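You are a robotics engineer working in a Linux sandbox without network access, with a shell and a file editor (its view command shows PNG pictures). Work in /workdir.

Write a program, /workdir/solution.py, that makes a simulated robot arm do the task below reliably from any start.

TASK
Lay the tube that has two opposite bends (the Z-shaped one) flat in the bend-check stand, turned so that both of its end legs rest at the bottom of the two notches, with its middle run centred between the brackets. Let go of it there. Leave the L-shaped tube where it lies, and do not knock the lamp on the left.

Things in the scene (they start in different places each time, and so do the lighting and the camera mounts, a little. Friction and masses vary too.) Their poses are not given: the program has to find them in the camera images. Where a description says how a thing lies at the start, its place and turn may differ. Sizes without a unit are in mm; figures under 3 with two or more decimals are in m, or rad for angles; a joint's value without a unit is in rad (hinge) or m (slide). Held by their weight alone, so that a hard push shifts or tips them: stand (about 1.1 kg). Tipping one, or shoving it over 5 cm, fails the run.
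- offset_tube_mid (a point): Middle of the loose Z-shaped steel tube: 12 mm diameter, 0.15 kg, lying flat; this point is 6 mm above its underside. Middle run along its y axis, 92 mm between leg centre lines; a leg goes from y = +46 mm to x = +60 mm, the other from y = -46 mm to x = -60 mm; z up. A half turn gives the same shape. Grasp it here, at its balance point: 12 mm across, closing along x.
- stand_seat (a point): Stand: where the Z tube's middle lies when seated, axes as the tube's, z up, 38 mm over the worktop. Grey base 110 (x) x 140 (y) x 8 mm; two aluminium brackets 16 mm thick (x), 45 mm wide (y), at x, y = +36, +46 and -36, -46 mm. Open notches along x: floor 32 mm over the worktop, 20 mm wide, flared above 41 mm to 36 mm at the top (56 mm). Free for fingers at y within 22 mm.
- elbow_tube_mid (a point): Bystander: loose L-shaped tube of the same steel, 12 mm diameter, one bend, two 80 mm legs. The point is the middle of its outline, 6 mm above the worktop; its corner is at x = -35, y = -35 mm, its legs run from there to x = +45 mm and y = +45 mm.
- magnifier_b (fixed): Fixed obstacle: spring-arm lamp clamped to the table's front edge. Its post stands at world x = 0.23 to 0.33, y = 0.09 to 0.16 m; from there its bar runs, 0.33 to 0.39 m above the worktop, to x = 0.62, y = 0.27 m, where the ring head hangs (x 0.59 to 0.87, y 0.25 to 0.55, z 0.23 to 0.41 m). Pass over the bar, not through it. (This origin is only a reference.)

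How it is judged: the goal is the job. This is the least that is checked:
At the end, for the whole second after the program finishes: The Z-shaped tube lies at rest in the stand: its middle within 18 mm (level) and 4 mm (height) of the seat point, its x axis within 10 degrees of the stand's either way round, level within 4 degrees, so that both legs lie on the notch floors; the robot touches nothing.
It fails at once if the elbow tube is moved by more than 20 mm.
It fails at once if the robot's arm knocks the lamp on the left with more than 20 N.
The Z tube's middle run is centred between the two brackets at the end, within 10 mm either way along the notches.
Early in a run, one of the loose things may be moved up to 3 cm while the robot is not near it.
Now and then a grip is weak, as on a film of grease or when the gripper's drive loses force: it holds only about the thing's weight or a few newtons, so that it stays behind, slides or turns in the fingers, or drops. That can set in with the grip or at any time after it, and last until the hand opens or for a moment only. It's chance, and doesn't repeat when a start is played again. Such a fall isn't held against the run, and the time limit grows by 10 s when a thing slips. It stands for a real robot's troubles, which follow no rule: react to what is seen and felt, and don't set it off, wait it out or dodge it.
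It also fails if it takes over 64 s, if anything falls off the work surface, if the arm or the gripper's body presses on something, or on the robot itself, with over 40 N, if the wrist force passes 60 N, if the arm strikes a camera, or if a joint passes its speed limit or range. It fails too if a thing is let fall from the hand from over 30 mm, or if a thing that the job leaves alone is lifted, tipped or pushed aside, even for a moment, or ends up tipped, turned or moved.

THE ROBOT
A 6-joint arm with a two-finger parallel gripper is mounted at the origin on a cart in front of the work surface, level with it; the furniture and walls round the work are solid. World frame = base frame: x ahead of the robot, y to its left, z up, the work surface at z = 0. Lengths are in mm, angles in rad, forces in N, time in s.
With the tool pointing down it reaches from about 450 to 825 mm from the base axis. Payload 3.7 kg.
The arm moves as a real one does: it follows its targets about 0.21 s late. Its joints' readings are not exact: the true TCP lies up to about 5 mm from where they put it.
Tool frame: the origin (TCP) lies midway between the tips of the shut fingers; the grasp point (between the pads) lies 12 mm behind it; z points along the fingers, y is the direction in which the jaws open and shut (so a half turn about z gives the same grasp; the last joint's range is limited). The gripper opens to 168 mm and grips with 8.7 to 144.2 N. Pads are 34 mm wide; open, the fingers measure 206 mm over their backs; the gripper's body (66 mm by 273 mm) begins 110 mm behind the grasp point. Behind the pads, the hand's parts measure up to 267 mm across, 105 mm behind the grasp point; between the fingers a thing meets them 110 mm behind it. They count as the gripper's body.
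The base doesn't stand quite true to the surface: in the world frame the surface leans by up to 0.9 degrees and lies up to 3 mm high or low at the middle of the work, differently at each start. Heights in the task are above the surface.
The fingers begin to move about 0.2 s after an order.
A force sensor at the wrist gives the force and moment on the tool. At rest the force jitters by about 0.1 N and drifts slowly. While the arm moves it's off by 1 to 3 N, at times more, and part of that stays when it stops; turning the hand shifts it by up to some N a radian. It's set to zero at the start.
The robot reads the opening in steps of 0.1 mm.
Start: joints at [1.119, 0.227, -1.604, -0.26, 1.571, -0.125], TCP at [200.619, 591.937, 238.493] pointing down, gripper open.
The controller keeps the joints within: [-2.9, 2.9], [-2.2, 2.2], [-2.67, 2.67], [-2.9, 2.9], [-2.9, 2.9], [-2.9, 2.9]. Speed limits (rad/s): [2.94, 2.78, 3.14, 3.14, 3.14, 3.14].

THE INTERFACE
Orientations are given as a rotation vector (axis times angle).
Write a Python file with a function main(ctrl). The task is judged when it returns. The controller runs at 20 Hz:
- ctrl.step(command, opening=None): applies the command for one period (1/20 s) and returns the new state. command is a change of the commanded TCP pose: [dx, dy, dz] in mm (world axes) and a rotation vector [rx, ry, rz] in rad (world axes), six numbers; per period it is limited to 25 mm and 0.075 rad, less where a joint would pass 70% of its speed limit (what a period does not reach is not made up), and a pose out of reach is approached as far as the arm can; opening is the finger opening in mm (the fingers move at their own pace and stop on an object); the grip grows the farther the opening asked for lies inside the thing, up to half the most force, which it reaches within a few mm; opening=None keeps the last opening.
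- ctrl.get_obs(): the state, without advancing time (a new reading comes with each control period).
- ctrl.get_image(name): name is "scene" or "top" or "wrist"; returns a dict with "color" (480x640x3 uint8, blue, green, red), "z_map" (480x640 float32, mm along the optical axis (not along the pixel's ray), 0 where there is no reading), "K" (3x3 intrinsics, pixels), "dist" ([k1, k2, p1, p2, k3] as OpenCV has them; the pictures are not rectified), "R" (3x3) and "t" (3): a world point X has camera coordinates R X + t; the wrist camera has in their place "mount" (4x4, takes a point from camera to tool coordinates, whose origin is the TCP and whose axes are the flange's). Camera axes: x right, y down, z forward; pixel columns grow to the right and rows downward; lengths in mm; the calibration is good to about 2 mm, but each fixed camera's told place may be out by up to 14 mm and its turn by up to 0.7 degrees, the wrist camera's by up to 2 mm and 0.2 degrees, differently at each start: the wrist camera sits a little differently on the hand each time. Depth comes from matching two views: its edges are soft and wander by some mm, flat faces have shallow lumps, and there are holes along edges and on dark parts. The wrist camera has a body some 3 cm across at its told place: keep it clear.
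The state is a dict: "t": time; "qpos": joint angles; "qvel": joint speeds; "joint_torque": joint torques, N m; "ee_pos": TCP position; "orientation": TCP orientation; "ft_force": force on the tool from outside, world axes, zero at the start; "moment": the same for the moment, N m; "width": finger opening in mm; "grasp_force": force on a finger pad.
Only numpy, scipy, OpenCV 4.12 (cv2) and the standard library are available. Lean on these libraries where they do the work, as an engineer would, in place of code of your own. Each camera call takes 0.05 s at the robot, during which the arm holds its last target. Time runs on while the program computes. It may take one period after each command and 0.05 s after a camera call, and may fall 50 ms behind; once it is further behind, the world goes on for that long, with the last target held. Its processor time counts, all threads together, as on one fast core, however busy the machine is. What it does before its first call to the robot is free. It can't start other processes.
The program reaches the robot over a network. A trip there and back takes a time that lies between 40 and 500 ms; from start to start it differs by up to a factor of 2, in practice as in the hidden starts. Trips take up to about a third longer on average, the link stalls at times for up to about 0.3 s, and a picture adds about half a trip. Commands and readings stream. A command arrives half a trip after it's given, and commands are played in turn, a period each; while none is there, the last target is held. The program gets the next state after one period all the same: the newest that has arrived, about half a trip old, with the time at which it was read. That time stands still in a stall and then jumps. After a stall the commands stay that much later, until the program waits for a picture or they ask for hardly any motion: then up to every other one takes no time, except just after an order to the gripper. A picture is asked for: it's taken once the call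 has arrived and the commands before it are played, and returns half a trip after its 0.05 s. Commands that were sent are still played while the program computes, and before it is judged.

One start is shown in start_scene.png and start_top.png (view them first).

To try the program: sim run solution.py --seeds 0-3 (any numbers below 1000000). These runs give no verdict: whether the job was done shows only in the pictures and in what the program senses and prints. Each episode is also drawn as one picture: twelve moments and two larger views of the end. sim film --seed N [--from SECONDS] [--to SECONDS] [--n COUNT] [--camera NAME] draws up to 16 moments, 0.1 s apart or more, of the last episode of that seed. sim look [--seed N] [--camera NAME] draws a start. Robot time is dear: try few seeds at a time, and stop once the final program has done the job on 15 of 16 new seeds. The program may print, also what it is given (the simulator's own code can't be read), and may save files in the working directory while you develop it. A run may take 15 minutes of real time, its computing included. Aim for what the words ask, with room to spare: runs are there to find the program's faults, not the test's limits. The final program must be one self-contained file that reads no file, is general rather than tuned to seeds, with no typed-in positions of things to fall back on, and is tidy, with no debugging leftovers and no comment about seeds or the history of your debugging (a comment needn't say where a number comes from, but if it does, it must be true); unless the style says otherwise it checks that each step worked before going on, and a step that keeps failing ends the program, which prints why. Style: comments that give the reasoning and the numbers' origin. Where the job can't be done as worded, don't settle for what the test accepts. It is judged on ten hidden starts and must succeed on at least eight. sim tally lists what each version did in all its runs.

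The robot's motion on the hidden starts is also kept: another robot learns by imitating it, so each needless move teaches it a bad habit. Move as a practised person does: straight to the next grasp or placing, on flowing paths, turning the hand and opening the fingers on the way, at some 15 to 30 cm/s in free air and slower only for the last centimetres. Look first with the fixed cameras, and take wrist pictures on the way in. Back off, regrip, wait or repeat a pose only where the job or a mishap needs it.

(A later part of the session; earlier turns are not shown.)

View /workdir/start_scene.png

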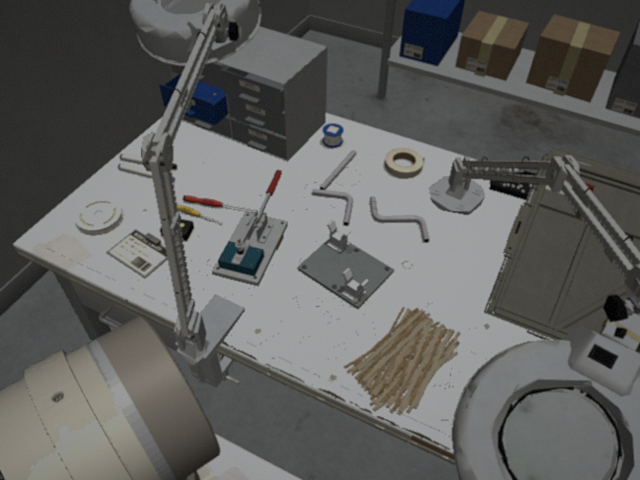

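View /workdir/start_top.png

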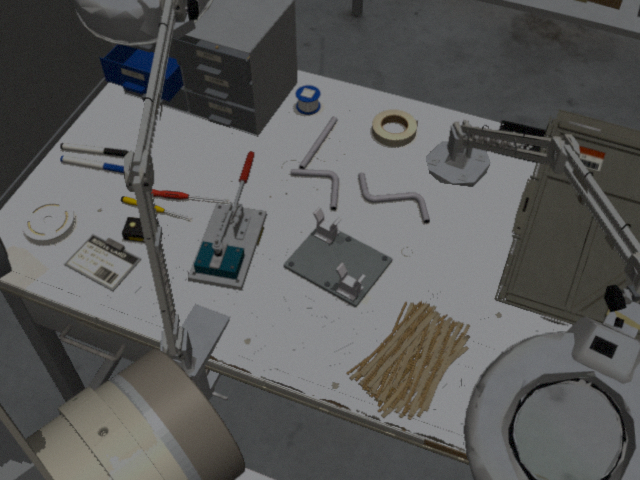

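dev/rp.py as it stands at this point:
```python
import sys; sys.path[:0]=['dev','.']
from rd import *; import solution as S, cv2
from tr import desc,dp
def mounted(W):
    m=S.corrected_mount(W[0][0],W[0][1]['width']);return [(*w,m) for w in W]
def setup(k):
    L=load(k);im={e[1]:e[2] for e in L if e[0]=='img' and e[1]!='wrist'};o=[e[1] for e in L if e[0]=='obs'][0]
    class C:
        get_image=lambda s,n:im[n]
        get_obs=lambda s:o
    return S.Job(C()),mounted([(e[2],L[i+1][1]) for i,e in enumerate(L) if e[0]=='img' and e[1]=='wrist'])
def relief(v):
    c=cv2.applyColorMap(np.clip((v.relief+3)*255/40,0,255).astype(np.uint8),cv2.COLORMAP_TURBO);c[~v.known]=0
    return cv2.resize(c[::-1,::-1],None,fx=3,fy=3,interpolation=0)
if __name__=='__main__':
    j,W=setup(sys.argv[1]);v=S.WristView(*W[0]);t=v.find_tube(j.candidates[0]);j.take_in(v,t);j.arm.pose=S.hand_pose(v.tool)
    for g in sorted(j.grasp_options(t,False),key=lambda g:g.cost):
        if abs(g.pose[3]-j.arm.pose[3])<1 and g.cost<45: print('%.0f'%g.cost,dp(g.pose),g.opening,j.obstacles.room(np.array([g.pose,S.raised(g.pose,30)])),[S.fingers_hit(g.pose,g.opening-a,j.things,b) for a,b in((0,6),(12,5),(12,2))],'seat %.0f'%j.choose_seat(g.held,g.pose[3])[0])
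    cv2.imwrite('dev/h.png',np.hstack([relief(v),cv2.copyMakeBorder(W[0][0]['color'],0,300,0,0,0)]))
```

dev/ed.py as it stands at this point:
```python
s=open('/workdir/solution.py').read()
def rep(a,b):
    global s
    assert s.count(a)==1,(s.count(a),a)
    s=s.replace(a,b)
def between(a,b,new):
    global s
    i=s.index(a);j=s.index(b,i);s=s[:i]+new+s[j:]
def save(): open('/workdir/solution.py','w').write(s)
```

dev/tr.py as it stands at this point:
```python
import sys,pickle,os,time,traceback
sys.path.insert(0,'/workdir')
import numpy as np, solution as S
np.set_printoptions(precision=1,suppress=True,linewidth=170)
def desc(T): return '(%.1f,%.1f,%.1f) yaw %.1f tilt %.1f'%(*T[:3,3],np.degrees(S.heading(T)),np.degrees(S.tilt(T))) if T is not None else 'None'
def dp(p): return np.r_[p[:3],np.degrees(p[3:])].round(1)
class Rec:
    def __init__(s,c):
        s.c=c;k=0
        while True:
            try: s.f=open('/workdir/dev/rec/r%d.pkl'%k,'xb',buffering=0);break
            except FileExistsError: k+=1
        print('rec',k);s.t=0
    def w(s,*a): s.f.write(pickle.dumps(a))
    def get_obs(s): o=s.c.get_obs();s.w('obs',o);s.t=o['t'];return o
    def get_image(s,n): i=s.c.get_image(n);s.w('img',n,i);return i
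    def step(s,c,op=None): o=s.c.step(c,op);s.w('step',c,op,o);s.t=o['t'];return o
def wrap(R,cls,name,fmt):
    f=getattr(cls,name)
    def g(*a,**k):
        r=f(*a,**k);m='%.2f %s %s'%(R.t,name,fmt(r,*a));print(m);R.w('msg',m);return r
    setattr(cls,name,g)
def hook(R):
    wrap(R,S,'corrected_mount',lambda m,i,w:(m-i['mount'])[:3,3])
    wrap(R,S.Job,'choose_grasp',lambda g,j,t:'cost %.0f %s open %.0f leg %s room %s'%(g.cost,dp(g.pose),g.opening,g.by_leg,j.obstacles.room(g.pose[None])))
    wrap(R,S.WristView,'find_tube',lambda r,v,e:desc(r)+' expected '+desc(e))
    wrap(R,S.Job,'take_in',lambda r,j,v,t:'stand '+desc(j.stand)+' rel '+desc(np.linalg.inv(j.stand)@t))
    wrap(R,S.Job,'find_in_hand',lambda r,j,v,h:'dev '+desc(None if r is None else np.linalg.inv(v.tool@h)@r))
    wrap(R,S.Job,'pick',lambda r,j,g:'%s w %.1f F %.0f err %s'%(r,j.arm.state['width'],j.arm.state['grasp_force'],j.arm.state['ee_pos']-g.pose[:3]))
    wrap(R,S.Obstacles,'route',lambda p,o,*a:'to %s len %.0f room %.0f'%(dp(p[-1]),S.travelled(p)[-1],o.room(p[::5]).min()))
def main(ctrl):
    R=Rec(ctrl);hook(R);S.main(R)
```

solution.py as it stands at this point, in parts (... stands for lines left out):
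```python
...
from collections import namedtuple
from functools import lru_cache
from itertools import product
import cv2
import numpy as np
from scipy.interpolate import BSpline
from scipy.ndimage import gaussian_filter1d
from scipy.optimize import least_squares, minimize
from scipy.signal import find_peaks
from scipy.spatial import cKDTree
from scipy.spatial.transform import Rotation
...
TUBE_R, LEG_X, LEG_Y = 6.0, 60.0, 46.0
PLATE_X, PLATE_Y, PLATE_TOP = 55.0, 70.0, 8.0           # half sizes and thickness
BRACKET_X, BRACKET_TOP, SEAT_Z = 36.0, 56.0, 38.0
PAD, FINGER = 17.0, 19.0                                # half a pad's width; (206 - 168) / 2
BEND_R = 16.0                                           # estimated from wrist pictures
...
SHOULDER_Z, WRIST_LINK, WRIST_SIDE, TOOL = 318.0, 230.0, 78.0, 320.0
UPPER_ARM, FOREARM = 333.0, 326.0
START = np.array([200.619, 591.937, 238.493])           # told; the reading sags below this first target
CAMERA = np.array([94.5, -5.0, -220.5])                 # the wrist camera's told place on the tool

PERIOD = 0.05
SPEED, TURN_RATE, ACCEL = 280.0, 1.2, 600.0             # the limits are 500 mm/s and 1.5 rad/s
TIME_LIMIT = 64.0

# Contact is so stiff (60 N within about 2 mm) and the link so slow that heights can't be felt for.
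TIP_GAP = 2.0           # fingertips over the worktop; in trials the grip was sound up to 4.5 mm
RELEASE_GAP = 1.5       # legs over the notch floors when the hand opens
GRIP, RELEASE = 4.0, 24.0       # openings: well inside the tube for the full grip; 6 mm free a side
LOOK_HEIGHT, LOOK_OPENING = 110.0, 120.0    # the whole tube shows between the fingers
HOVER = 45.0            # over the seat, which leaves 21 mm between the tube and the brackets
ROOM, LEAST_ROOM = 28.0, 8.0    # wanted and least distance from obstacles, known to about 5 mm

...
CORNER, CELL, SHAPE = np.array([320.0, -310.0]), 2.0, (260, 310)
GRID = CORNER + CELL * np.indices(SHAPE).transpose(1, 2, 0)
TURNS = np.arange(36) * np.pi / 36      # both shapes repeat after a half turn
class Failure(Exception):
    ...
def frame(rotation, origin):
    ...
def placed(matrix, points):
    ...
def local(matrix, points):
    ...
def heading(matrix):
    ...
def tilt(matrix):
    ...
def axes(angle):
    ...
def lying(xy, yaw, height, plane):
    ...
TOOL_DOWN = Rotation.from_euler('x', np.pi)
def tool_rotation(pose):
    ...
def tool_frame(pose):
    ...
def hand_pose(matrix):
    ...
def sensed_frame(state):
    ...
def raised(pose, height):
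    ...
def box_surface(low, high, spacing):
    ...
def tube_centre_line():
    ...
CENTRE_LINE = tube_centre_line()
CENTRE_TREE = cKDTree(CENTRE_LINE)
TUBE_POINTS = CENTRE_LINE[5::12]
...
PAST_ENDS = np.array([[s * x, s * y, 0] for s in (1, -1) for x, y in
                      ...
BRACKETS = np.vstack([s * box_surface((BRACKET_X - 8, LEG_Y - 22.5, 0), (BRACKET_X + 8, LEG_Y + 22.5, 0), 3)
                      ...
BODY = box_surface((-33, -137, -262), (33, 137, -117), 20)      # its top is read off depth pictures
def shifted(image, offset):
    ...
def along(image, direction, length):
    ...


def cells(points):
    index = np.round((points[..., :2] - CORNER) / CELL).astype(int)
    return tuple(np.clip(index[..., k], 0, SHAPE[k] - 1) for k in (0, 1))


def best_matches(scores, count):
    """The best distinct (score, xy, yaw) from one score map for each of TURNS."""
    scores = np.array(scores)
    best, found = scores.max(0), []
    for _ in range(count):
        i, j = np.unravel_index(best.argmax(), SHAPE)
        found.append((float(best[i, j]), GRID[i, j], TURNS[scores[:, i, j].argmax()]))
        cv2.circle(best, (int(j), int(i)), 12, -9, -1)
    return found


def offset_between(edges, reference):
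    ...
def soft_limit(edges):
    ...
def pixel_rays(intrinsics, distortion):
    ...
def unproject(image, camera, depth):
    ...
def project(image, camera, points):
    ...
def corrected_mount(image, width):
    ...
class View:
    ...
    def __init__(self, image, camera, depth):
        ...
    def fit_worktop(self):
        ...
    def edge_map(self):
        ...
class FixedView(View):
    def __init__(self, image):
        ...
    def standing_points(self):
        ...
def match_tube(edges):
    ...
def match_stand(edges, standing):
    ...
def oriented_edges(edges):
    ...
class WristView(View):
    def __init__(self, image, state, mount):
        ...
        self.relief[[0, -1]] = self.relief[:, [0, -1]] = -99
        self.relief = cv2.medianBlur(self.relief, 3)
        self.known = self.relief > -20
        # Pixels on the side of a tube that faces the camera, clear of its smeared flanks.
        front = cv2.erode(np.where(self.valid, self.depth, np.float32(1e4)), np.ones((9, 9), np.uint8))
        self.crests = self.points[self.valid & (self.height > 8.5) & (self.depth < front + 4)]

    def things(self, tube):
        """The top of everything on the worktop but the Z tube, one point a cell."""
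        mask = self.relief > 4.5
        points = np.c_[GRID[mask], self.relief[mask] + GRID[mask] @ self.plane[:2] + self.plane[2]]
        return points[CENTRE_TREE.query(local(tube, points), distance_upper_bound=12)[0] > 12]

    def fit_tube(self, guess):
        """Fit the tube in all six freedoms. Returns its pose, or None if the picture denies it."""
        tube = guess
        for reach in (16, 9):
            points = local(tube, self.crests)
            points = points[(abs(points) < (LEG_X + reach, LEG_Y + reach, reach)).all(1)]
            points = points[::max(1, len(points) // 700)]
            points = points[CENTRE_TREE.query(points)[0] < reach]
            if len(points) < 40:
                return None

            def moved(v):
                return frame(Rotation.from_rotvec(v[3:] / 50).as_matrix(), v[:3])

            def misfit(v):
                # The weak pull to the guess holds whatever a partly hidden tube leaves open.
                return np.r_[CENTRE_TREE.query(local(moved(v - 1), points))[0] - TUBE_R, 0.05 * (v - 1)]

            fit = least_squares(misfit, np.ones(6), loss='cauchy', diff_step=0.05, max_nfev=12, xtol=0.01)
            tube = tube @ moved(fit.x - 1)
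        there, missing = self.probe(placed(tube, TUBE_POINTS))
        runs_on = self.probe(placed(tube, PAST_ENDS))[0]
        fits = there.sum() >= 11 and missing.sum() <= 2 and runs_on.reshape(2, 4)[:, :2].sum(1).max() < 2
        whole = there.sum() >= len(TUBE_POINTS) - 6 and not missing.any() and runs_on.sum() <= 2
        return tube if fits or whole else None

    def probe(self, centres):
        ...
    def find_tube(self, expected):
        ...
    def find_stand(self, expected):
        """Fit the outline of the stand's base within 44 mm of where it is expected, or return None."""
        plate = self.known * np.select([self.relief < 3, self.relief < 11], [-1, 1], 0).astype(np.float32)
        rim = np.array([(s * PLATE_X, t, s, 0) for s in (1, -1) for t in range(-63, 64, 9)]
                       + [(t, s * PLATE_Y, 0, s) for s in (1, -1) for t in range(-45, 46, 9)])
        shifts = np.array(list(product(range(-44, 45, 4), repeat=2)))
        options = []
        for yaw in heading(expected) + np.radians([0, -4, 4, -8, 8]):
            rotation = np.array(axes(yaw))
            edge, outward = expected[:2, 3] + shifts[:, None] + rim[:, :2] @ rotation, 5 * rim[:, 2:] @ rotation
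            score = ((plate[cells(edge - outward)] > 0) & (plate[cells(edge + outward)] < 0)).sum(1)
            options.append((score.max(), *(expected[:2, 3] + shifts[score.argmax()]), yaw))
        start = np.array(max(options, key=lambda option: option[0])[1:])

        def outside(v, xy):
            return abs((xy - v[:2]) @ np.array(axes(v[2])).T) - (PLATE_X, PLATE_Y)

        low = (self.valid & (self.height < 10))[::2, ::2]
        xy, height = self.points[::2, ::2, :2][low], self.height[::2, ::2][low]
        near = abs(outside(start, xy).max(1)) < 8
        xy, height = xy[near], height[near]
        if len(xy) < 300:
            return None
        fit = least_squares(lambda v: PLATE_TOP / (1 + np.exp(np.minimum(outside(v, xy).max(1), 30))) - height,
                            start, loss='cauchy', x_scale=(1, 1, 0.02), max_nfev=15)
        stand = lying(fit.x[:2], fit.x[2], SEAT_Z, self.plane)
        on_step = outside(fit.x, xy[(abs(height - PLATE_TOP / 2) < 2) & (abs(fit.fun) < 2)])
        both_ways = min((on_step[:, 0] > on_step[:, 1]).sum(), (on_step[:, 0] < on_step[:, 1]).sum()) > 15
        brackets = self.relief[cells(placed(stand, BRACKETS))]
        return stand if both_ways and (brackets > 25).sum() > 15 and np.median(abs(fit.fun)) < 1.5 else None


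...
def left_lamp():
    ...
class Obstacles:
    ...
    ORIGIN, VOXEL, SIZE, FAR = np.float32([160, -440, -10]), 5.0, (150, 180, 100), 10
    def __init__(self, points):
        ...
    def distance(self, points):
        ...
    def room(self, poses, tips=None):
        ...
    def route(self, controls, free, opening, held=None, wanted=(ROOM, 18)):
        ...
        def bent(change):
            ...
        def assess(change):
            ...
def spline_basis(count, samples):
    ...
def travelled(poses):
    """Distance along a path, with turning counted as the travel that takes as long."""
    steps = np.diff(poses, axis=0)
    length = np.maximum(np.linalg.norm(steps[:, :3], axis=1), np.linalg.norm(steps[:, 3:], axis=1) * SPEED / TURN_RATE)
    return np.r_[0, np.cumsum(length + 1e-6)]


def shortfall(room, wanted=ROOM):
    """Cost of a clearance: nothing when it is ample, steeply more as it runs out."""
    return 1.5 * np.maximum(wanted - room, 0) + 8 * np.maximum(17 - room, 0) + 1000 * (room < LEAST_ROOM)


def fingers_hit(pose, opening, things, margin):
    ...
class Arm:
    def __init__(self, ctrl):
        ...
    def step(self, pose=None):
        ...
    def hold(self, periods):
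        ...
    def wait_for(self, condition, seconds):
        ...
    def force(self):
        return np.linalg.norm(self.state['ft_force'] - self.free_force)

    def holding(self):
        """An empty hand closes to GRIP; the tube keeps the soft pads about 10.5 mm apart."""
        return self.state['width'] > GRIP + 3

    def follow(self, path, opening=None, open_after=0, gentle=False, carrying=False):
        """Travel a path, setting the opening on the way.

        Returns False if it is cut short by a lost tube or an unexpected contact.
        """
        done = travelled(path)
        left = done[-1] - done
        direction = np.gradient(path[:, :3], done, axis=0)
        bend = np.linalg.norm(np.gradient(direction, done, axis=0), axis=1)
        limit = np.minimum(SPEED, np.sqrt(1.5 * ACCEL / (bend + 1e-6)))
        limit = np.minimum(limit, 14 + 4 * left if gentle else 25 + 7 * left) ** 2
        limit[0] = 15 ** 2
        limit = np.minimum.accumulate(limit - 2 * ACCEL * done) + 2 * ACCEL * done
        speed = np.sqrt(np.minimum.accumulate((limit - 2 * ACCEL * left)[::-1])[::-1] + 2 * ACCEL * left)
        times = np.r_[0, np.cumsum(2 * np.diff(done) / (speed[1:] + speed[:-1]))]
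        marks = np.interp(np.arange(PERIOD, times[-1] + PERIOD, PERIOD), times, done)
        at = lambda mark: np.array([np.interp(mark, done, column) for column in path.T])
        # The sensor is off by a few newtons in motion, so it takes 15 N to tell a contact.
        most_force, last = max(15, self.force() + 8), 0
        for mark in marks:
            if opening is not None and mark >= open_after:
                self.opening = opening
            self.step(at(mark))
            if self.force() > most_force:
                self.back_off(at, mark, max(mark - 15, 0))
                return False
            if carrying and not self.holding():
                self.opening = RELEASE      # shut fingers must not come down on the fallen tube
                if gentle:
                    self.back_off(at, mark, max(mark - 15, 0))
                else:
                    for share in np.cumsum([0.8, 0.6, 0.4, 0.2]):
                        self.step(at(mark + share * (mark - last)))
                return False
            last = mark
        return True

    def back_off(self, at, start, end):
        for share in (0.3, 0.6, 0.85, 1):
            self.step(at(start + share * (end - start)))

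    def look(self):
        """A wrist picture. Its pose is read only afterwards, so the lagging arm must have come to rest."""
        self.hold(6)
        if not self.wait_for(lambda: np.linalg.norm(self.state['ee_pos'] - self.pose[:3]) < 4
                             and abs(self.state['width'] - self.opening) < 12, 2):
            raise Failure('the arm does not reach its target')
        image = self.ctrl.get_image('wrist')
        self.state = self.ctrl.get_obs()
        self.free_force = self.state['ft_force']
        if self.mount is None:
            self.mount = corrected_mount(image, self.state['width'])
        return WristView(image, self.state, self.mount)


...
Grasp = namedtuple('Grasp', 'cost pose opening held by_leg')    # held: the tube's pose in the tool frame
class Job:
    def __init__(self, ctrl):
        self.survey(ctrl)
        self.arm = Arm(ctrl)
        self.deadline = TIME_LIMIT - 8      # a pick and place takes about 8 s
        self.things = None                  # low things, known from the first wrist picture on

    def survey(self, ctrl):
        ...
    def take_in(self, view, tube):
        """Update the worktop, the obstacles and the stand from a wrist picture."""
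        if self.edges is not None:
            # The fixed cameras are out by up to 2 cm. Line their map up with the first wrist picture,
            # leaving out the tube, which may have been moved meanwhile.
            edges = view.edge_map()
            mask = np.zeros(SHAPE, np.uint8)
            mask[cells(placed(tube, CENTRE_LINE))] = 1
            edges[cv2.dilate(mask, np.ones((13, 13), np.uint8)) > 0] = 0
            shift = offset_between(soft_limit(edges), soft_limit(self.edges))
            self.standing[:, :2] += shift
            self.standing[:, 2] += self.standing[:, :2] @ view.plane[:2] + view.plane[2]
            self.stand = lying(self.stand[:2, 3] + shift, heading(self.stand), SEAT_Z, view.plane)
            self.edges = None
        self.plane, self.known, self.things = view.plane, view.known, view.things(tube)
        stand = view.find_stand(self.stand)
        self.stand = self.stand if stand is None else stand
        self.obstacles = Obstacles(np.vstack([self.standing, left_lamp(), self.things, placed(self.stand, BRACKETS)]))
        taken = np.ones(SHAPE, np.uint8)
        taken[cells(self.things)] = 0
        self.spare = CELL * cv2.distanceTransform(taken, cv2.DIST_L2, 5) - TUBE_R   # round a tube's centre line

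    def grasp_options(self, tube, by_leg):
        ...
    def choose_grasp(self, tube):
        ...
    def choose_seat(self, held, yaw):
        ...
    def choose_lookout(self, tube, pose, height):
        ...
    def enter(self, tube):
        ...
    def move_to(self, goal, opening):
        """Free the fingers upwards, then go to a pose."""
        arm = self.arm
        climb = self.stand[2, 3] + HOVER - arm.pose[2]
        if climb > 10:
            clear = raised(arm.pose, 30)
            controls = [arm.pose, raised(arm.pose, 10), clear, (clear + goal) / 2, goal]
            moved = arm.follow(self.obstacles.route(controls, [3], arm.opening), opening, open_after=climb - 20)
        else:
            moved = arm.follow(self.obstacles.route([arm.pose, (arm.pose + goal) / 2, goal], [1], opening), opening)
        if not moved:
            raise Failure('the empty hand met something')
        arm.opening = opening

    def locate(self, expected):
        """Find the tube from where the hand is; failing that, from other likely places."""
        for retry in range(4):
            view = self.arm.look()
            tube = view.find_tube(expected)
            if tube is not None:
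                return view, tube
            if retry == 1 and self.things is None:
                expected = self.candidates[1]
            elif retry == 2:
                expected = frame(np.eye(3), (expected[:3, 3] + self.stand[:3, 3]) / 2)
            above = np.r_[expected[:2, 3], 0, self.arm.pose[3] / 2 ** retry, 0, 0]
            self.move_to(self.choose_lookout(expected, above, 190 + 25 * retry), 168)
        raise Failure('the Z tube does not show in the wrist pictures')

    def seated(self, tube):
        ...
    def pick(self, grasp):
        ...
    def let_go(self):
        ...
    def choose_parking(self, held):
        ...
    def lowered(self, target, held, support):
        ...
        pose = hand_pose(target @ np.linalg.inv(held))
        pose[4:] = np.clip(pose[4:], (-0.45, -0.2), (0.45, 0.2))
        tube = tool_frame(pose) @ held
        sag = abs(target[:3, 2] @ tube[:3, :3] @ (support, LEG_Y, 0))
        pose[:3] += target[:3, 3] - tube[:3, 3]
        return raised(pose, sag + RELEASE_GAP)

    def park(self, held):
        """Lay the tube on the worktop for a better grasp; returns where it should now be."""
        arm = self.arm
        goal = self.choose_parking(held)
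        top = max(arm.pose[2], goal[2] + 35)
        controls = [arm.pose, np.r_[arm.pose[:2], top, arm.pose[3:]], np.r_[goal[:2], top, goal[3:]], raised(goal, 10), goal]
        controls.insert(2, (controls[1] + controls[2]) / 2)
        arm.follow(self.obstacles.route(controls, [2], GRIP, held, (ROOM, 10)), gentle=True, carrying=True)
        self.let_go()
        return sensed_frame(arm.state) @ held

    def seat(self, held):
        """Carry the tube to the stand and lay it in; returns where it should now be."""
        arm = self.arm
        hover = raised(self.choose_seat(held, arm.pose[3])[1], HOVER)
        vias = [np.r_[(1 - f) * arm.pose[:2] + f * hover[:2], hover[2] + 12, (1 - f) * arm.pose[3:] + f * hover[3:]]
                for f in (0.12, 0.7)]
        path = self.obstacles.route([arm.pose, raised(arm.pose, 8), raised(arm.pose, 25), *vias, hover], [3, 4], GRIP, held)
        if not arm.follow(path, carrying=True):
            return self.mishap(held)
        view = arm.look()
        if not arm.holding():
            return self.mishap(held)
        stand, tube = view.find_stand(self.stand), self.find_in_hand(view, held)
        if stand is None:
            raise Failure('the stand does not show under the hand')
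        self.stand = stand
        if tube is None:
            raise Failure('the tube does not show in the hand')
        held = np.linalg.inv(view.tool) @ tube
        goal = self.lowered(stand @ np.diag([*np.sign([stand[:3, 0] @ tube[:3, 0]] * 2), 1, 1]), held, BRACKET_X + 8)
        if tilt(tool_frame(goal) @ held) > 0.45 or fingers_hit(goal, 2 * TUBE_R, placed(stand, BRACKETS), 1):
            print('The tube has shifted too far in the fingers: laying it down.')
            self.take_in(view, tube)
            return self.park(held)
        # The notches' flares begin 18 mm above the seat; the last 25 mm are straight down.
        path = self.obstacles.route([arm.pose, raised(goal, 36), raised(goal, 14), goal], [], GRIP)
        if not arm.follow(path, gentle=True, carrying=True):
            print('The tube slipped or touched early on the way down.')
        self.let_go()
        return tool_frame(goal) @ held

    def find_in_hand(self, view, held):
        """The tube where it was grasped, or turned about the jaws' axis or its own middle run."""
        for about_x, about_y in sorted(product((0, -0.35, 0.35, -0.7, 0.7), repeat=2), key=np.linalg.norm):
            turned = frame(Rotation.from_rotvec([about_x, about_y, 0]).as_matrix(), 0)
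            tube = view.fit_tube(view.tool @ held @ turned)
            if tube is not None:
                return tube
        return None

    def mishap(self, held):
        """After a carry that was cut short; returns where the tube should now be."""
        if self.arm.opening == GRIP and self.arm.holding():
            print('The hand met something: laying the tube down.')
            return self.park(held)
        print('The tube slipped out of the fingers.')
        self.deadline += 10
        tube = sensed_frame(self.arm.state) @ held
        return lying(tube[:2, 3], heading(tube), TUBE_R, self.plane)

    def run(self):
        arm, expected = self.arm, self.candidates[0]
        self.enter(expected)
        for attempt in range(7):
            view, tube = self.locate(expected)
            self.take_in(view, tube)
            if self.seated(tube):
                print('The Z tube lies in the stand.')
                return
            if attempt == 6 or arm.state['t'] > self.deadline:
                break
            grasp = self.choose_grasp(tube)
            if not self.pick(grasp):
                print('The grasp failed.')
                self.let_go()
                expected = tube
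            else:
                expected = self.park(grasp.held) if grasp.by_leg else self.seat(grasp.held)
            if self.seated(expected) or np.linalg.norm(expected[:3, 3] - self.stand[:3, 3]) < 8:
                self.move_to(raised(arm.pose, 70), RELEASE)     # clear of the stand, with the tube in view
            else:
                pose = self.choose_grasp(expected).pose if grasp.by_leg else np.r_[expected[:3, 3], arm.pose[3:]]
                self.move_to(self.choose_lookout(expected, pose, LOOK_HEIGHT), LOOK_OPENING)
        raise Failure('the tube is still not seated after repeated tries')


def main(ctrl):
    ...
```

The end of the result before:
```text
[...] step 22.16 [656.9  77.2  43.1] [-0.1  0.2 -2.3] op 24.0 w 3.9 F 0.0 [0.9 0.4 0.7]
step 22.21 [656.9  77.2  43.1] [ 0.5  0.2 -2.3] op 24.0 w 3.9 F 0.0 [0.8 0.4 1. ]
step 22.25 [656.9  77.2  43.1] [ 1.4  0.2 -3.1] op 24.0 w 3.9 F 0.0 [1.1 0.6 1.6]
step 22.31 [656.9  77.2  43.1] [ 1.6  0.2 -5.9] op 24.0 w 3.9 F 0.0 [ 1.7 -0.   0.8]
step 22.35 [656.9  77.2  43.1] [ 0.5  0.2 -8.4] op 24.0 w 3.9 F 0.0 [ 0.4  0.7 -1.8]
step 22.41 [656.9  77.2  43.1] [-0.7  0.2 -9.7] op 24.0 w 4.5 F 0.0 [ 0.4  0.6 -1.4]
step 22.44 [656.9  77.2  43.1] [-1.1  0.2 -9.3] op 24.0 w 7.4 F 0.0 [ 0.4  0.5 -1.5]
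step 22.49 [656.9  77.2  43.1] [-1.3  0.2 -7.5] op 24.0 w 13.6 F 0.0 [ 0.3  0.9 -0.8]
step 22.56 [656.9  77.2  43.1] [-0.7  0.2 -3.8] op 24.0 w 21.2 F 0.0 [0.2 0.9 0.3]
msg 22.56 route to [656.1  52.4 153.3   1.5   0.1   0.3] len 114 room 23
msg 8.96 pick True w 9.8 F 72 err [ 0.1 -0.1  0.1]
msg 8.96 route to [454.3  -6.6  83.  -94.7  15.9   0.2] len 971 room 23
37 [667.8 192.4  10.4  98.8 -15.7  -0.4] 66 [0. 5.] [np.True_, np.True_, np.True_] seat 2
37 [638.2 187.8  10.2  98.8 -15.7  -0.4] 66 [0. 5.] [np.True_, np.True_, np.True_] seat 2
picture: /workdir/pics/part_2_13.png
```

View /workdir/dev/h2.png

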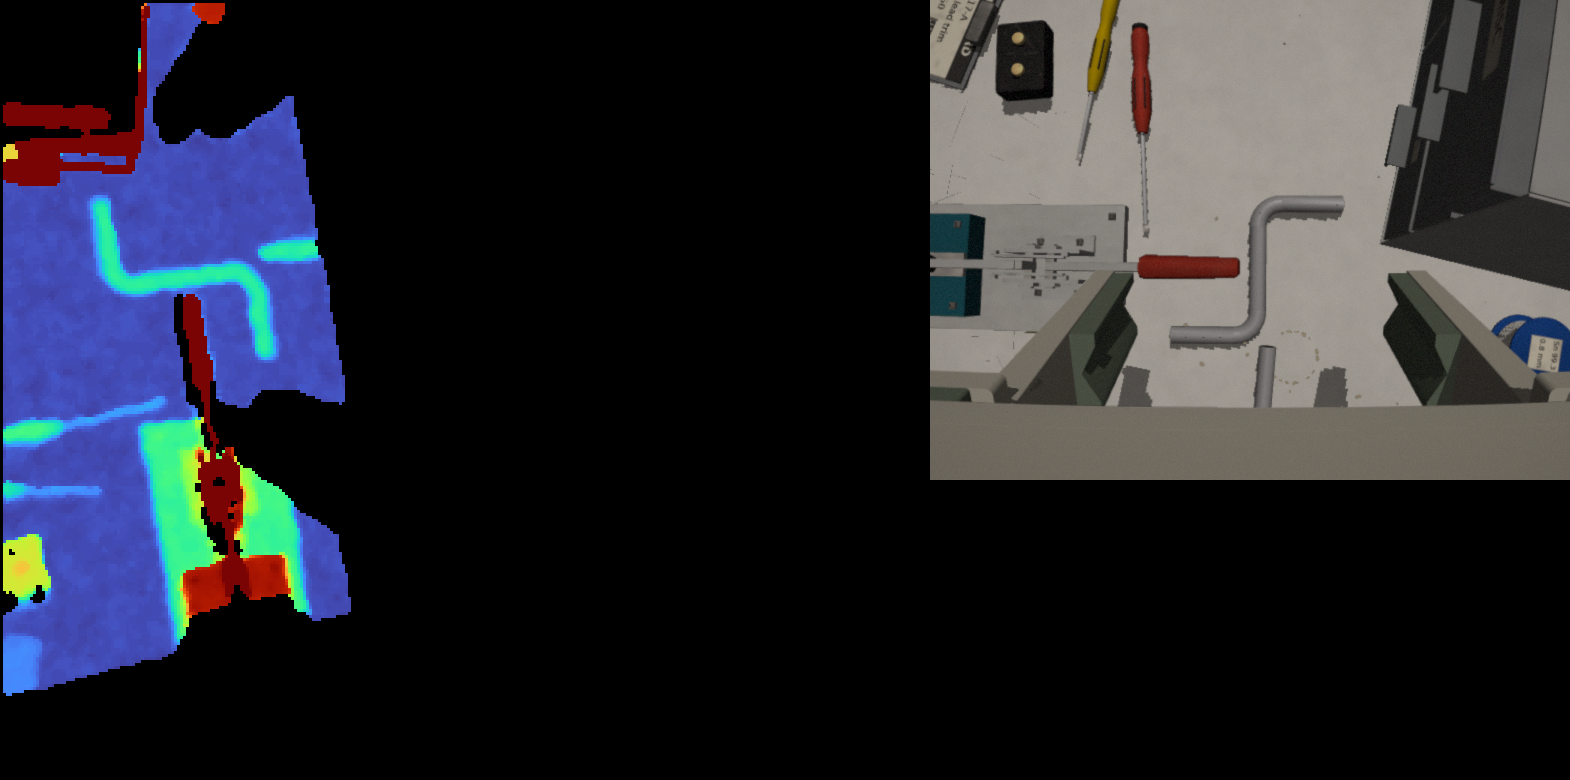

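```bash
cd /workdir; python3 - <<'E'
import sys; sys.path[:0]=['dev','.']
from rp import *
for k in (3,5,4):
    L=[e for e in load(k) if e[0]=='step'];z=np.cumsum([e[1][2] for e in L]);i=int(np.argmin(z+1e-6*np.arange(len(z))))
    print(k,[(round(z[j]-z[i],1).item(),round(L[j][3]['ft_force'][2],0).item()) for j in range(i-3,i+22)])
j,W=setup(11);v=S.WristView(*W[0]);t=v.find_tube(j.candidates[0]);j.take_in(v,t)
print(desc(t))
for g in j.grasp_options(t,True):
    print('%.0f'%g.cost,dp(g.pose),j.obstacles.room(np.array([g.pose,S.raised(g.pose,30)])),[bool(S.fingers_hit(g.pose,g.opening-a,j.things,b)) for a,b in((0,6),(12,5),(12,2))])
th=j.things;m=(abs(th[:,1]-178)<20)&(th[:,0]>590)&(th[:,0]<660)
for x in range(590,660,10):
    q=th[m&(abs(th[:,0]-x)<2)]
    if len(q):print(x,q[:,1].min(),q[:,1].max(),q[:,2].max())
E
```

```text
3 [(0.5, 0.0), (0.5, -0.0), (0.5, 0.0), (0.0, -0.0), (0.0, -0.0), (0.0, 0.0), (0.0, 0.0), (0.0, 0.0), (0.0, 0.0), (0.0, 0.0), (0.0, 0.0), (0.0, 8.0), (0.0, 9.0), (1.5, 9.0), (1.5, 9.0), (1.5, 9.0), (1.5, 9.0), (1.5, 9.0), (1.5, 7.0), (1.5, 0.0), (1.5, 0.0), (1.5, 0.0), (1.5, 0.0), (1.5, 0.0), (1.5, 0.0)]
5 [(0.5, -0.0), (0.5, -0.0), (0.5, 2.0), (0.0, 9.0), (0.0, 8.0), (0.0, 7.0), (0.0, 7.0), (0.0, 7.0), (0.0, 7.0), (0.0, 17.0), (0.0, 19.0), (0.0, 20.0), (0.0, 21.0), (1.5, 22.0), (1.5, 22.0), (1.5, 22.0), (1.5, 22.0), (1.5, 22.0), (1.5, 22.0), (1.5, 20.0), (1.5, 11.0), (1.5, 1.0), (1.5, 2.0), (1.5, 2.0), (1.5, 2.0)]
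4 [(0.5, 0.0), (0.5, -0.0), (0.5, -0.0), (0.0, 0.0), (0.0, 0.0), (0.0, -0.0), (0.0, 0.0), (0.0, 0.0), (0.0, 0.0), (0.0, 0.0), (0.0, 2.0), (0.0, 12.0), (0.0, 12.0), (1.5, 12.0), (1.5, 12.0), (1.5, 12.0), (1.5, 12.0), (1.5, 12.0), (1.5, 12.0), (1.5, 12.0), (1.5, 0.0), (1.5, 0.0), (1.5, -0.0), (1.5, -0.0), (1.5, 0.0)]
(653.5,186.7,9.9) yaw 8.8 tilt 0.8
60 [ 686.   238.3    6.7 -171.2    0.4   -0.7] [-91.9 -91.9] [False, False, False]
71 [ 684.2  238.     9.1 -171.2   -7.6   -0.7] [-91.1 -91.1] [False, False, False]
71 [ 687.8  238.6    9.1 -171.2    8.4   -0.7] [-92.8 -92.8] [False, False, False]
86 [ 682.6  237.8   11.1 -171.2  -14.6   -0.7] [-90.6 -90.6] [False, False, False]
86 [ 689.4  238.8   11.1 -171.2   15.4   -0.7] [-93.6 -93.6] [False, False, False]
60 [686.  238.3   6.7   8.8  -0.4   0.7] [0. 0.] [False, False, False]
71 [687.8 238.6   9.1   8.8  -8.4   0.7] [0. 0.] [False, False, False]
71 [684.2 238.    9.1   8.8   7.6   0.7] [0. 0.] [False, False, False]
86 [689.4 238.8  11.1   8.8 -15.4   0.7] [0. 0.] [False, False, False]
86 [682.6 237.8  11.1   8.8  14.6   0.7] [0. 0.] [False, False, False]
60 [ 621.1  135.1    5.1 -171.2    0.4   -0.7] [-64.6 -64.6] [True, False, False]
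71 [ 619.3  134.8    7.4 -171.2   -7.6   -0.7] [-65.4 -65.4] [True, False, False]
71 [ 622.8  135.4    7.5 -171.2    8.4   -0.7] [-63.6 -63.6] [True, False, False]
86 [ 617.7  134.6    9.5 -171.2  -14.6   -0.7] [-66.1 -66.1] [True, False, False]
86 [ 624.4  135.6    9.5 -171.2   15.4   -0.7] [-62.6 -62.6] [True, False, False]
60 [621.1 135.1   5.1   8.8  -0.4   0.7] [0. 0.] [True, False, False]
71 [622.8 135.4   7.5   8.8  -8.4   0.7] [0. 0.] [True, False, False]
71 [619.3 134.8   7.4   8.8   7.6   0.7] [0. 0.] [True, False, False]
86 [624.4 135.6   9.5   8.8 -15.4   0.7] [5. 0.] [True, False, False]
86 [617.7 134.6   9.5   8.8  14.6   0.7] [0. 0.] [True, False, False]
600 168.0 182.0 65.36198290505371
610 172.0 182.0 66.32564421942139
620 174.0 186.0 67.86473694687427
630 176.0 186.0 69.3624291755486
640 178.0 186.0 69.84116235881277
```

```bash
cd /workdir; python3 - <<'E'
import sys; sys.path.insert(0,'/workdir/dev')
from ed import *
rep("TIP_GAP = 2.0           # fingertips over the worktop; in trials the grip was sound up to 4.5 mm","TIP_GAP = 1.6           # fingertips over the worktop; in trials the grip was full up to about 3 mm")
rep("< 4\n                             and","< 2.5\n                             and")
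between("    def follow(self","    def look(self",'''    def follow(self, path, opening=None, open_above=-np.inf, gentle=False, carrying=False):
        """Travel a path, setting the opening once the hand is high enough.

        Returns False if it is cut short by a lost tube or an unexpected contact.
        """
        done = travelled(path)
        at = lambda mark: np.array([np.interp(mark, done, column) for column in path.T])
        # The sensor is off by a few newtons in motion, so it takes 15 N to tell a contact.
        most_force, last = max(15, self.force() + 8), 0
        for mark in schedule(path, gentle):
            if opening is not None and self.pose[2] > open_above:
                self.opening = opening
            self.step(at(mark))
            # A grip that fades while the tube has barely left the worktop is best given up at once.
            fading = carrying and max(path[0, 2], self.pose[2]) < 25 and self.state['grasp_force'] < 50
            lost = fading or carrying and not self.holding()
            touched = self.force() > most_force
            if lost:
                self.opening = RELEASE      # shut fingers must not come down on a fallen tube
            if lost or touched:
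                if fading:
                    stops = []
                elif touched or gentle:
                    stops = mark - min(mark, 15) * np.array([0.3, 0.6, 0.85, 1])
                else:
                    stops = mark + (mark - last) * np.cumsum([0.8, 0.6, 0.4, 0.2])
                for stop in stops:
                    self.step(at(stop))
                return False
            last = mark
        if opening is not None:
            self.opening = opening
        return True

''')
rep('''def shortfall(''','''def schedule(path, gentle):
    """How far along a path to be in each period: brisk, easing into bends and into the end."""
    done = travelled(path)
    left = done[-1] - done
    bend = np.linalg.norm(np.gradient(np.gradient(path[:, :3], done, axis=0), done, axis=0), axis=1)
    limit = np.minimum(SPEED, np.sqrt(1.5 * ACCEL / (bend + 1e-6)))
    limit = np.minimum(limit, 14 + 4 * left if gentle else 25 + 7 * left) ** 2
    limit[0] = 15 ** 2
    limit = np.minimum.accumulate(limit - 2 * ACCEL * done) + 2 * ACCEL * done
    speed = np.sqrt(np.minimum.accumulate((limit - 2 * ACCEL * left)[::-1])[::-1] + 2 * ACCEL * left)
    times = np.r_[0, np.cumsum(2 * np.diff(done) / (speed[1:] + speed[:-1]))]
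    return np.interp(np.arange(PERIOD, times[-1] + PERIOD, PERIOD), times, done)


def shortfall(''')
rep("max(path[0, 2], self.pose[2]) < 25 and","path[0, 2] < 30 and mark < 12 and")
between("    def things(self, tube):","    def fit_tube",'''    def relief_without(self, tube):
        """Heights of everything on the worktop but the Z tube."""
        relief, mask = self.relief.copy(), self.relief > 3
        tops = local(tube, on_worktop(relief, mask, self.plane))
        relief[mask] *= CENTRE_TREE.query(tops, distance_upper_bound=12)[0] > 12
        return relief

''')
rep('''def best_matches(''','''def on_worktop(heights, mask, plane):
    return np.c_[GRID[mask], heights[mask] + GRID[mask] @ plane[:2] + plane[2]]


def best_matches(''')
rep('''        self.plane, self.known, self.things = view.plane, view.known, view.things(tube)
''','''        self.plane = view.plane
        self.relief[view.known] = view.relief_without(tube)[view.known]
        self.known |= view.known
        self.things = on_worktop(self.relief, self.relief > 4.5, self.plane)
''')
rep('''        self.things = None                  # low things, known from the first wrist picture on
''','''        self.things = None                  # the tops of other things, as the wrist camera has seen them
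        self.relief, self.known = np.zeros(SHAPE), np.zeros(SHAPE, bool)
''')
rep("np.radians([0, -4, 4, -8, 8])","np.radians([0, -4, 4, -8, 8, -12, 12])")
between("        climb = self.stand","    def locate",'''        free_above = self.stand[2, 3] + HOVER - 15      # over the brackets and the bench's other tools
        if arm.pose[2] < free_above:
            clear = raised(arm.pose, 30)
            path = self.obstacles.route([arm.pose, raised(arm.pose, 10), clear, (clear + goal) / 2, goal], [3], arm.opening)
        else:
            path = self.obstacles.route([arm.pose, (arm.pose + goal) / 2, goal], [1], opening)
        if not arm.follow(path, opening, free_above):
            raise Failure('the empty hand met something')

''')
between("    def park(self","    def find_in_hand",'''    def park(self, held):
        """Lay the tube on the worktop for a better grasp; returns where it should now be."""
        arm = self.arm
        goal = self.choose_parking(held)
        top = max(arm.pose[2], goal[2] + 24)    # clears other tubes, and is no height to fall from
        over_start, over_goal = (np.r_[pose[:2], top, pose[3:]] for pose in (arm.pose, goal))
        controls = [arm.pose, over_start, (over_start + over_goal) / 2, over_goal, raised(goal, 10), goal]
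        if not arm.follow(self.obstacles.route(controls, [2], GRIP, held, (ROOM, 10)), gentle=True, carrying=True):
            return self.slipped(held)
        self.let_go()
        return tool_frame(goal) @ held

    def seat(self, held):
        """Carry the tube to the stand and lay it in; returns where it should now be."""
        arm = self.arm
        hover = raised(self.choose_seat(held, arm.pose[3])[1], HOVER)
        vias = [np.r_[(1 - f) * arm.pose[:2] + f * hover[:2], hover[2] + 12, (1 - f) * arm.pose[3:] + f * hover[3:]]
                for f in (0.12, 0.7)]
        path = self.obstacles.route([arm.pose, raised(arm.pose, 8), raised(arm.pose, 25), *vias, hover], [3, 4], GRIP, held)
        if not arm.follow(path, carrying=True):
            return self.park(held) if arm.opening == GRIP else self.slipped(held)
        for _ in range(3):
            view = arm.look()
            if not arm.holding():
                return self.slipped(held)
            stand, tube = view.find_stand(self.stand), self.find_in_hand(view, held)
            if stand is None or tube is None:
                continue
            self.stand, held = stand, np.linalg.inv(view.tool) @ tube
            way_round = np.sign(stand[:3, 0] @ tube[:3, 0])
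            goal = self.lowered(stand @ np.diag([way_round, way_round, 1, 1]), held, BRACKET_X + 8)
            if (tilt(tool_frame(goal) @ held) > 0.45 or self.obstacles.room(goal[None])[0] < LEAST_ROOM
                    or fingers_hit(goal, 2 * TUBE_R, placed(stand, BRACKETS), 1)):
                print('The tube has shifted too far in the fingers: laying it down.')
                self.take_in(view, tube)
                return self.park(held)
            # The notches' flares begin 18 mm above the seat; the last 25 mm are straight down.
            path = self.obstacles.route([arm.pose, raised(goal, 36), raised(goal, 14), goal], [], GRIP)
            if arm.follow(path, gentle=True, carrying=True):
                self.let_go()
                return tool_frame(goal) @ held
            if arm.opening == GRIP:
                print('The tube touched early: looking again.')
                arm.follow(np.linspace(arm.pose, raised(goal, HOVER), 50), carrying=True)
            if arm.opening != GRIP:
                return self.slipped(held)
        raise Failure('the tube could not be lined up with the stand')

''')
between("    def mishap(self","    def run",'''    def slipped(self, held):
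        """After a carry that was cut short; returns roughly where the tube should now be."""
        if self.arm.opening == GRIP and self.arm.holding():
            raise Failure('the carried tube met something')
        print('The tube slipped in the fingers.')
        tube = sensed_frame(self.arm.state) @ held
        self.deadline += 10
        self.let_go()
        return lying(tube[:2, 3], heading(tube), TUBE_R, self.plane)

''')
rep("if self.seated(expected) or np.linalg.norm(expected[:3, 3] - self.stand[:3, 3]) < 8:","if np.linalg.norm(expected[:3, 3] - self.stand[:3, 3]) < 8:")
save()
E
sim run dev/tr.py --seeds 6-12 | grep -v "route\|picture\|take_in\|peaks.*xx"
```

```text
seed 6: ran (14.8 s, 0.49 s of it while the program computed)
  peaks (forces smoothed over 0.04 s; joint_speed as a share of its limit): {'wrist_N': 3.44, 'joint_speed': 0.48}
  printed:
    rec 17
    0.64 choose_grasp cost 25 [ 579.4 -153.2    4.   -40.    -8.     0. ] open 36 leg False room [25.5]
    5.89 corrected_mount [-0.   0.   3.4]
    5.89 find_tube (560.6,-164.9,10.3) yaw 50.6 tilt 0.5 expected (578.0,-152.0,6.0) yaw 50.0 tilt 0.0
    5.89 choose_grasp cost 17 [ 562.  -166.1    8.3  -39.4   -7.5    0. ] open 36 leg False room [32.4]
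    8.22 pick True w 10.1 F 72 err [ 0.1 -0.1  0.2]
    10.47 find_in_hand dev (-1.7,-0.8,-0.2) yaw -0.3 tilt 0.3
    13.28 find_tube (463.7,-19.2,43.6) yaw 175.6 tilt 0.5 expected (463.5,-19.9,45.3) yaw -5.2 tilt 0.5
    The Z tube lies in the stand.
seed 7: ran (14.39 s, 0.6 s of it while the program computed)
  peaks (forces smoothed over 0.04 s; joint_speed as a share of its limit): {'wrist_N': 3.64, 'joint_speed': 0.26}
  printed:
    rec 15
    0.74 choose_grasp cost 12 [636.5 113.8   4.   75.   -8.    0. ] open 36 leg False room [32.8]
    5.48 corrected_mount [-0.4  0.   3.5]
    5.48 find_tube (649.3,108.9,10.9) yaw 164.7 tilt 0.9 expected (636.0,112.0,6.0) yaw 165.0 tilt 0.0
    5.48 choose_grasp cost 12 [649.8 110.6   8.9  74.7  -8.8  -0.4] open 36 leg False room [32.]
    7.89 pick True w 10.2 F 72 err [0.1 0.1 0.1]
    10.03 find_in_hand dev (-0.1,-0.2,-0.4) yaw -0.7 tilt 0.1
    12.89 find_tube (544.3,-31.9,40.5) yaw 170.1 tilt 1.0 expected (544.0,-31.4,42.0) yaw 169.5 tilt 0.9
    The Z tube lies in the stand.
seed 8: ran (15.35 s, 0.84 s of it while the program computed)
  peaks (forces smoothed over 0.04 s; joint_speed as a share of its limit): {'wrist_N': 3.47, 'joint_speed': 0.42}
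  printed:
    rec 14
    0.82 choose_grasp cost 19 [ 580.  -136.     1.6  -15.     0.     0. ] open 36 leg False room [25.]
    6.03 corrected_mount [0.3 0.  2.4]
    6.03 find_tube (586.6,-128.2,8.3) yaw 73.6 tilt 0.2 expected (580.0,-136.0,6.0) yaw 75.0 tilt 0.0
    6.03 choose_grasp cost 15 [ 581.8 -126.7    3.9  -16.4    0.1   -0.2] open 36 leg False room [27.4]
    8.47 pick True w 10.5 F 72 err [ 0.1 -0.1  0.2]
    10.98 find_in_hand dev (-0.8,-0.6,-0.3) yaw 0.4 tilt 0.5
    13.82 find_tube (430.0,-23.1,40.6) yaw 9.9 tilt 0.4 expected (430.1,-23.6,42.0) yaw 10.5 tilt 0.2
    The Z tube lies in the stand.
seed 9: ran (17.34 s, 1.17 s of it while the program computed)
  peaks (forces smoothed over 0.04 s; joint_speed as a share of its limit): {'wrist_N': 3.1, 'joint_speed': 0.37}
  printed:
    rec 16
    0.79 choose_grasp cost 85 [ 535.7 -155.6    6.    75.    15.     0. ] open 126 leg False room [25.5]
    6.08 corrected_mount [-0.3  0.   2.1]
    6.08 find_tube (572.0,-150.4,8.1) yaw 165.8 tilt 0.3 expected (580.0,-164.0,6.0) yaw 165.0 tilt 0.0
    6.08 choose_grasp cost 70 [ 570.8 -155.2   10.1   75.8   22.2    0.1] open 36 leg False room [21.8]
    8.88 pick True w 9.2 F 72 err [ 0.1 -0.1  0.1]
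    12.95 find_in_hand dev (-1.7,-0.0,-0.7) yaw -0.1 tilt 1.6
    15.81 find_tube (544.1,-23.2,40.5) yaw 9.7 tilt 0.9 expected (544.4,-23.0,41.7) yaw 10.1 tilt 0.7
    The Z tube lies in the stand.
seed 10: ran (14.96 s, 0.59 s of it while the program computed)
  peaks (forces smoothed over 0.04 s; joint_speed as a share of its limit): {'wrist_N': 3.55, 'joint_speed': 0.3}
  printed:
    rec 18
    0.73 choose_grasp cost 3 [684.   -2.    1.6  55.    0.    0. ] open 36 leg False room [30.]
    5.86 corrected_mount [ 1.8  0.  -1.3]
    5.86 find_tube (688.2,-9.6,9.0) yaw 142.9 tilt 0.6 expected (684.0,-2.0,6.0) yaw 145.0 tilt 0.0
    5.86 choose_grasp cost 7 [688.2  -9.6   4.6  52.9  -0.1   0.6] open 36 leg False room [25.]
    8.07 pick True w 10.5 F 72 err [0.1 0.  0.2]
    10.45 find_in_hand dev (0.4,-1.0,0.3) yaw -1.4 tilt 0.2
    13.43 find_tube (430.7,-32.4,42.7) yaw 167.1 tilt 0.9 expected (431.2,-32.7,44.3) yaw 166.7 tilt 0.6
    The Z tube lies in the stand.
seed 11: ran (26.71 s, 1.16 s of it while the program computed)
  peaks (forces smoothed over 0.04 s; joint_speed as a share of its limit): {'wrist_N': 3.55, 'joint_speed': 0.43}
  printed:
    rec 19
    0.72 choose_grasp cost 75 [ 678.6 -114.3    4.   145.     8.     0. ] open 36 leg True room [36.4]
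    5.93 corrected_mount [1.5 0.  1. ]
    5.93 find_tube (641.2,-146.6,6.0) yaw 141.8 tilt 0.7 expected (618.0,-128.0,6.0) yaw 145.0 tilt 0.0
    5.93 choose_grasp cost 87 [ 703.8 -137.2    6.8  141.8   15.6   -0.4] open 36 leg True room [28.7]
    8.73 pick True w 10.5 F 72 err [ 0.  -0.1  0.1]
    14.83 choose_grasp cost 21 [ 581.2 -116.6    2.3  -78.2   -0.2    0.7] open 36 leg False room [42.1]
    17.96 find_tube (580.9,-117.7,5.7) yaw 12.6 tilt 0.4 expected (581.2,-116.6,6.7) yaw -168.2 tilt 0.7
    17.96 choose_grasp cost 3 [ 580.9 -117.7    1.3  -77.4   -0.3    0.3] open 36 leg False room [38.4]
    20.39 pick True w 10.5 F 72 err [ 0.1 -0.1  0.2]
    22.43 find_in_hand dev (-1.9,-0.4,0.1) yaw -0.1 tilt 0.8
    25.21 find_tube (467.8,-45.3,37.1) yaw 161.6 tilt 0.5 expected (467.4,-45.6,38.0) yaw -18.0 tilt 0.4
    The Z tube lies in the stand.
seed 12: ran (14.16 s, 0.42 s of it while the program computed)
  peaks (forces smoothed over 0.04 s; joint_speed as a share of its limit): {'wrist_N': 3.6, 'joint_speed': 0.26}
  printed:
    rec 20
    0.69 choose_grasp cost 2 [568.  -84.    1.6  90.    0.    0. ] open 36 leg False room [50.]
    5.73 corrected_mount [-0.7  0.   2.8]
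    5.73 find_tube (587.2,-72.1,10.7) yaw -2.8 tilt 0.8 expected (568.0,-84.0,6.0) yaw 0.0 tilt 0.0
    5.73 choose_grasp cost 2 [587.2 -72.1   6.3  87.2   0.3  -0.7] open 36 leg False room [50.]
    8.00 pick True w 10.5 F 72 err [ 0.1 -0.   0.2]
    10.03 find_in_hand dev (0.3,-0.8,-0.3) yaw 0.2 tilt 0.0
    12.68 find_tube (437.2,0.7,40.6) yaw 15.0 tilt 1.1 expected (437.2,-0.0,42.1) yaw 15.2 tilt 0.8
    The Z tube lies in the stand.
7 run
```

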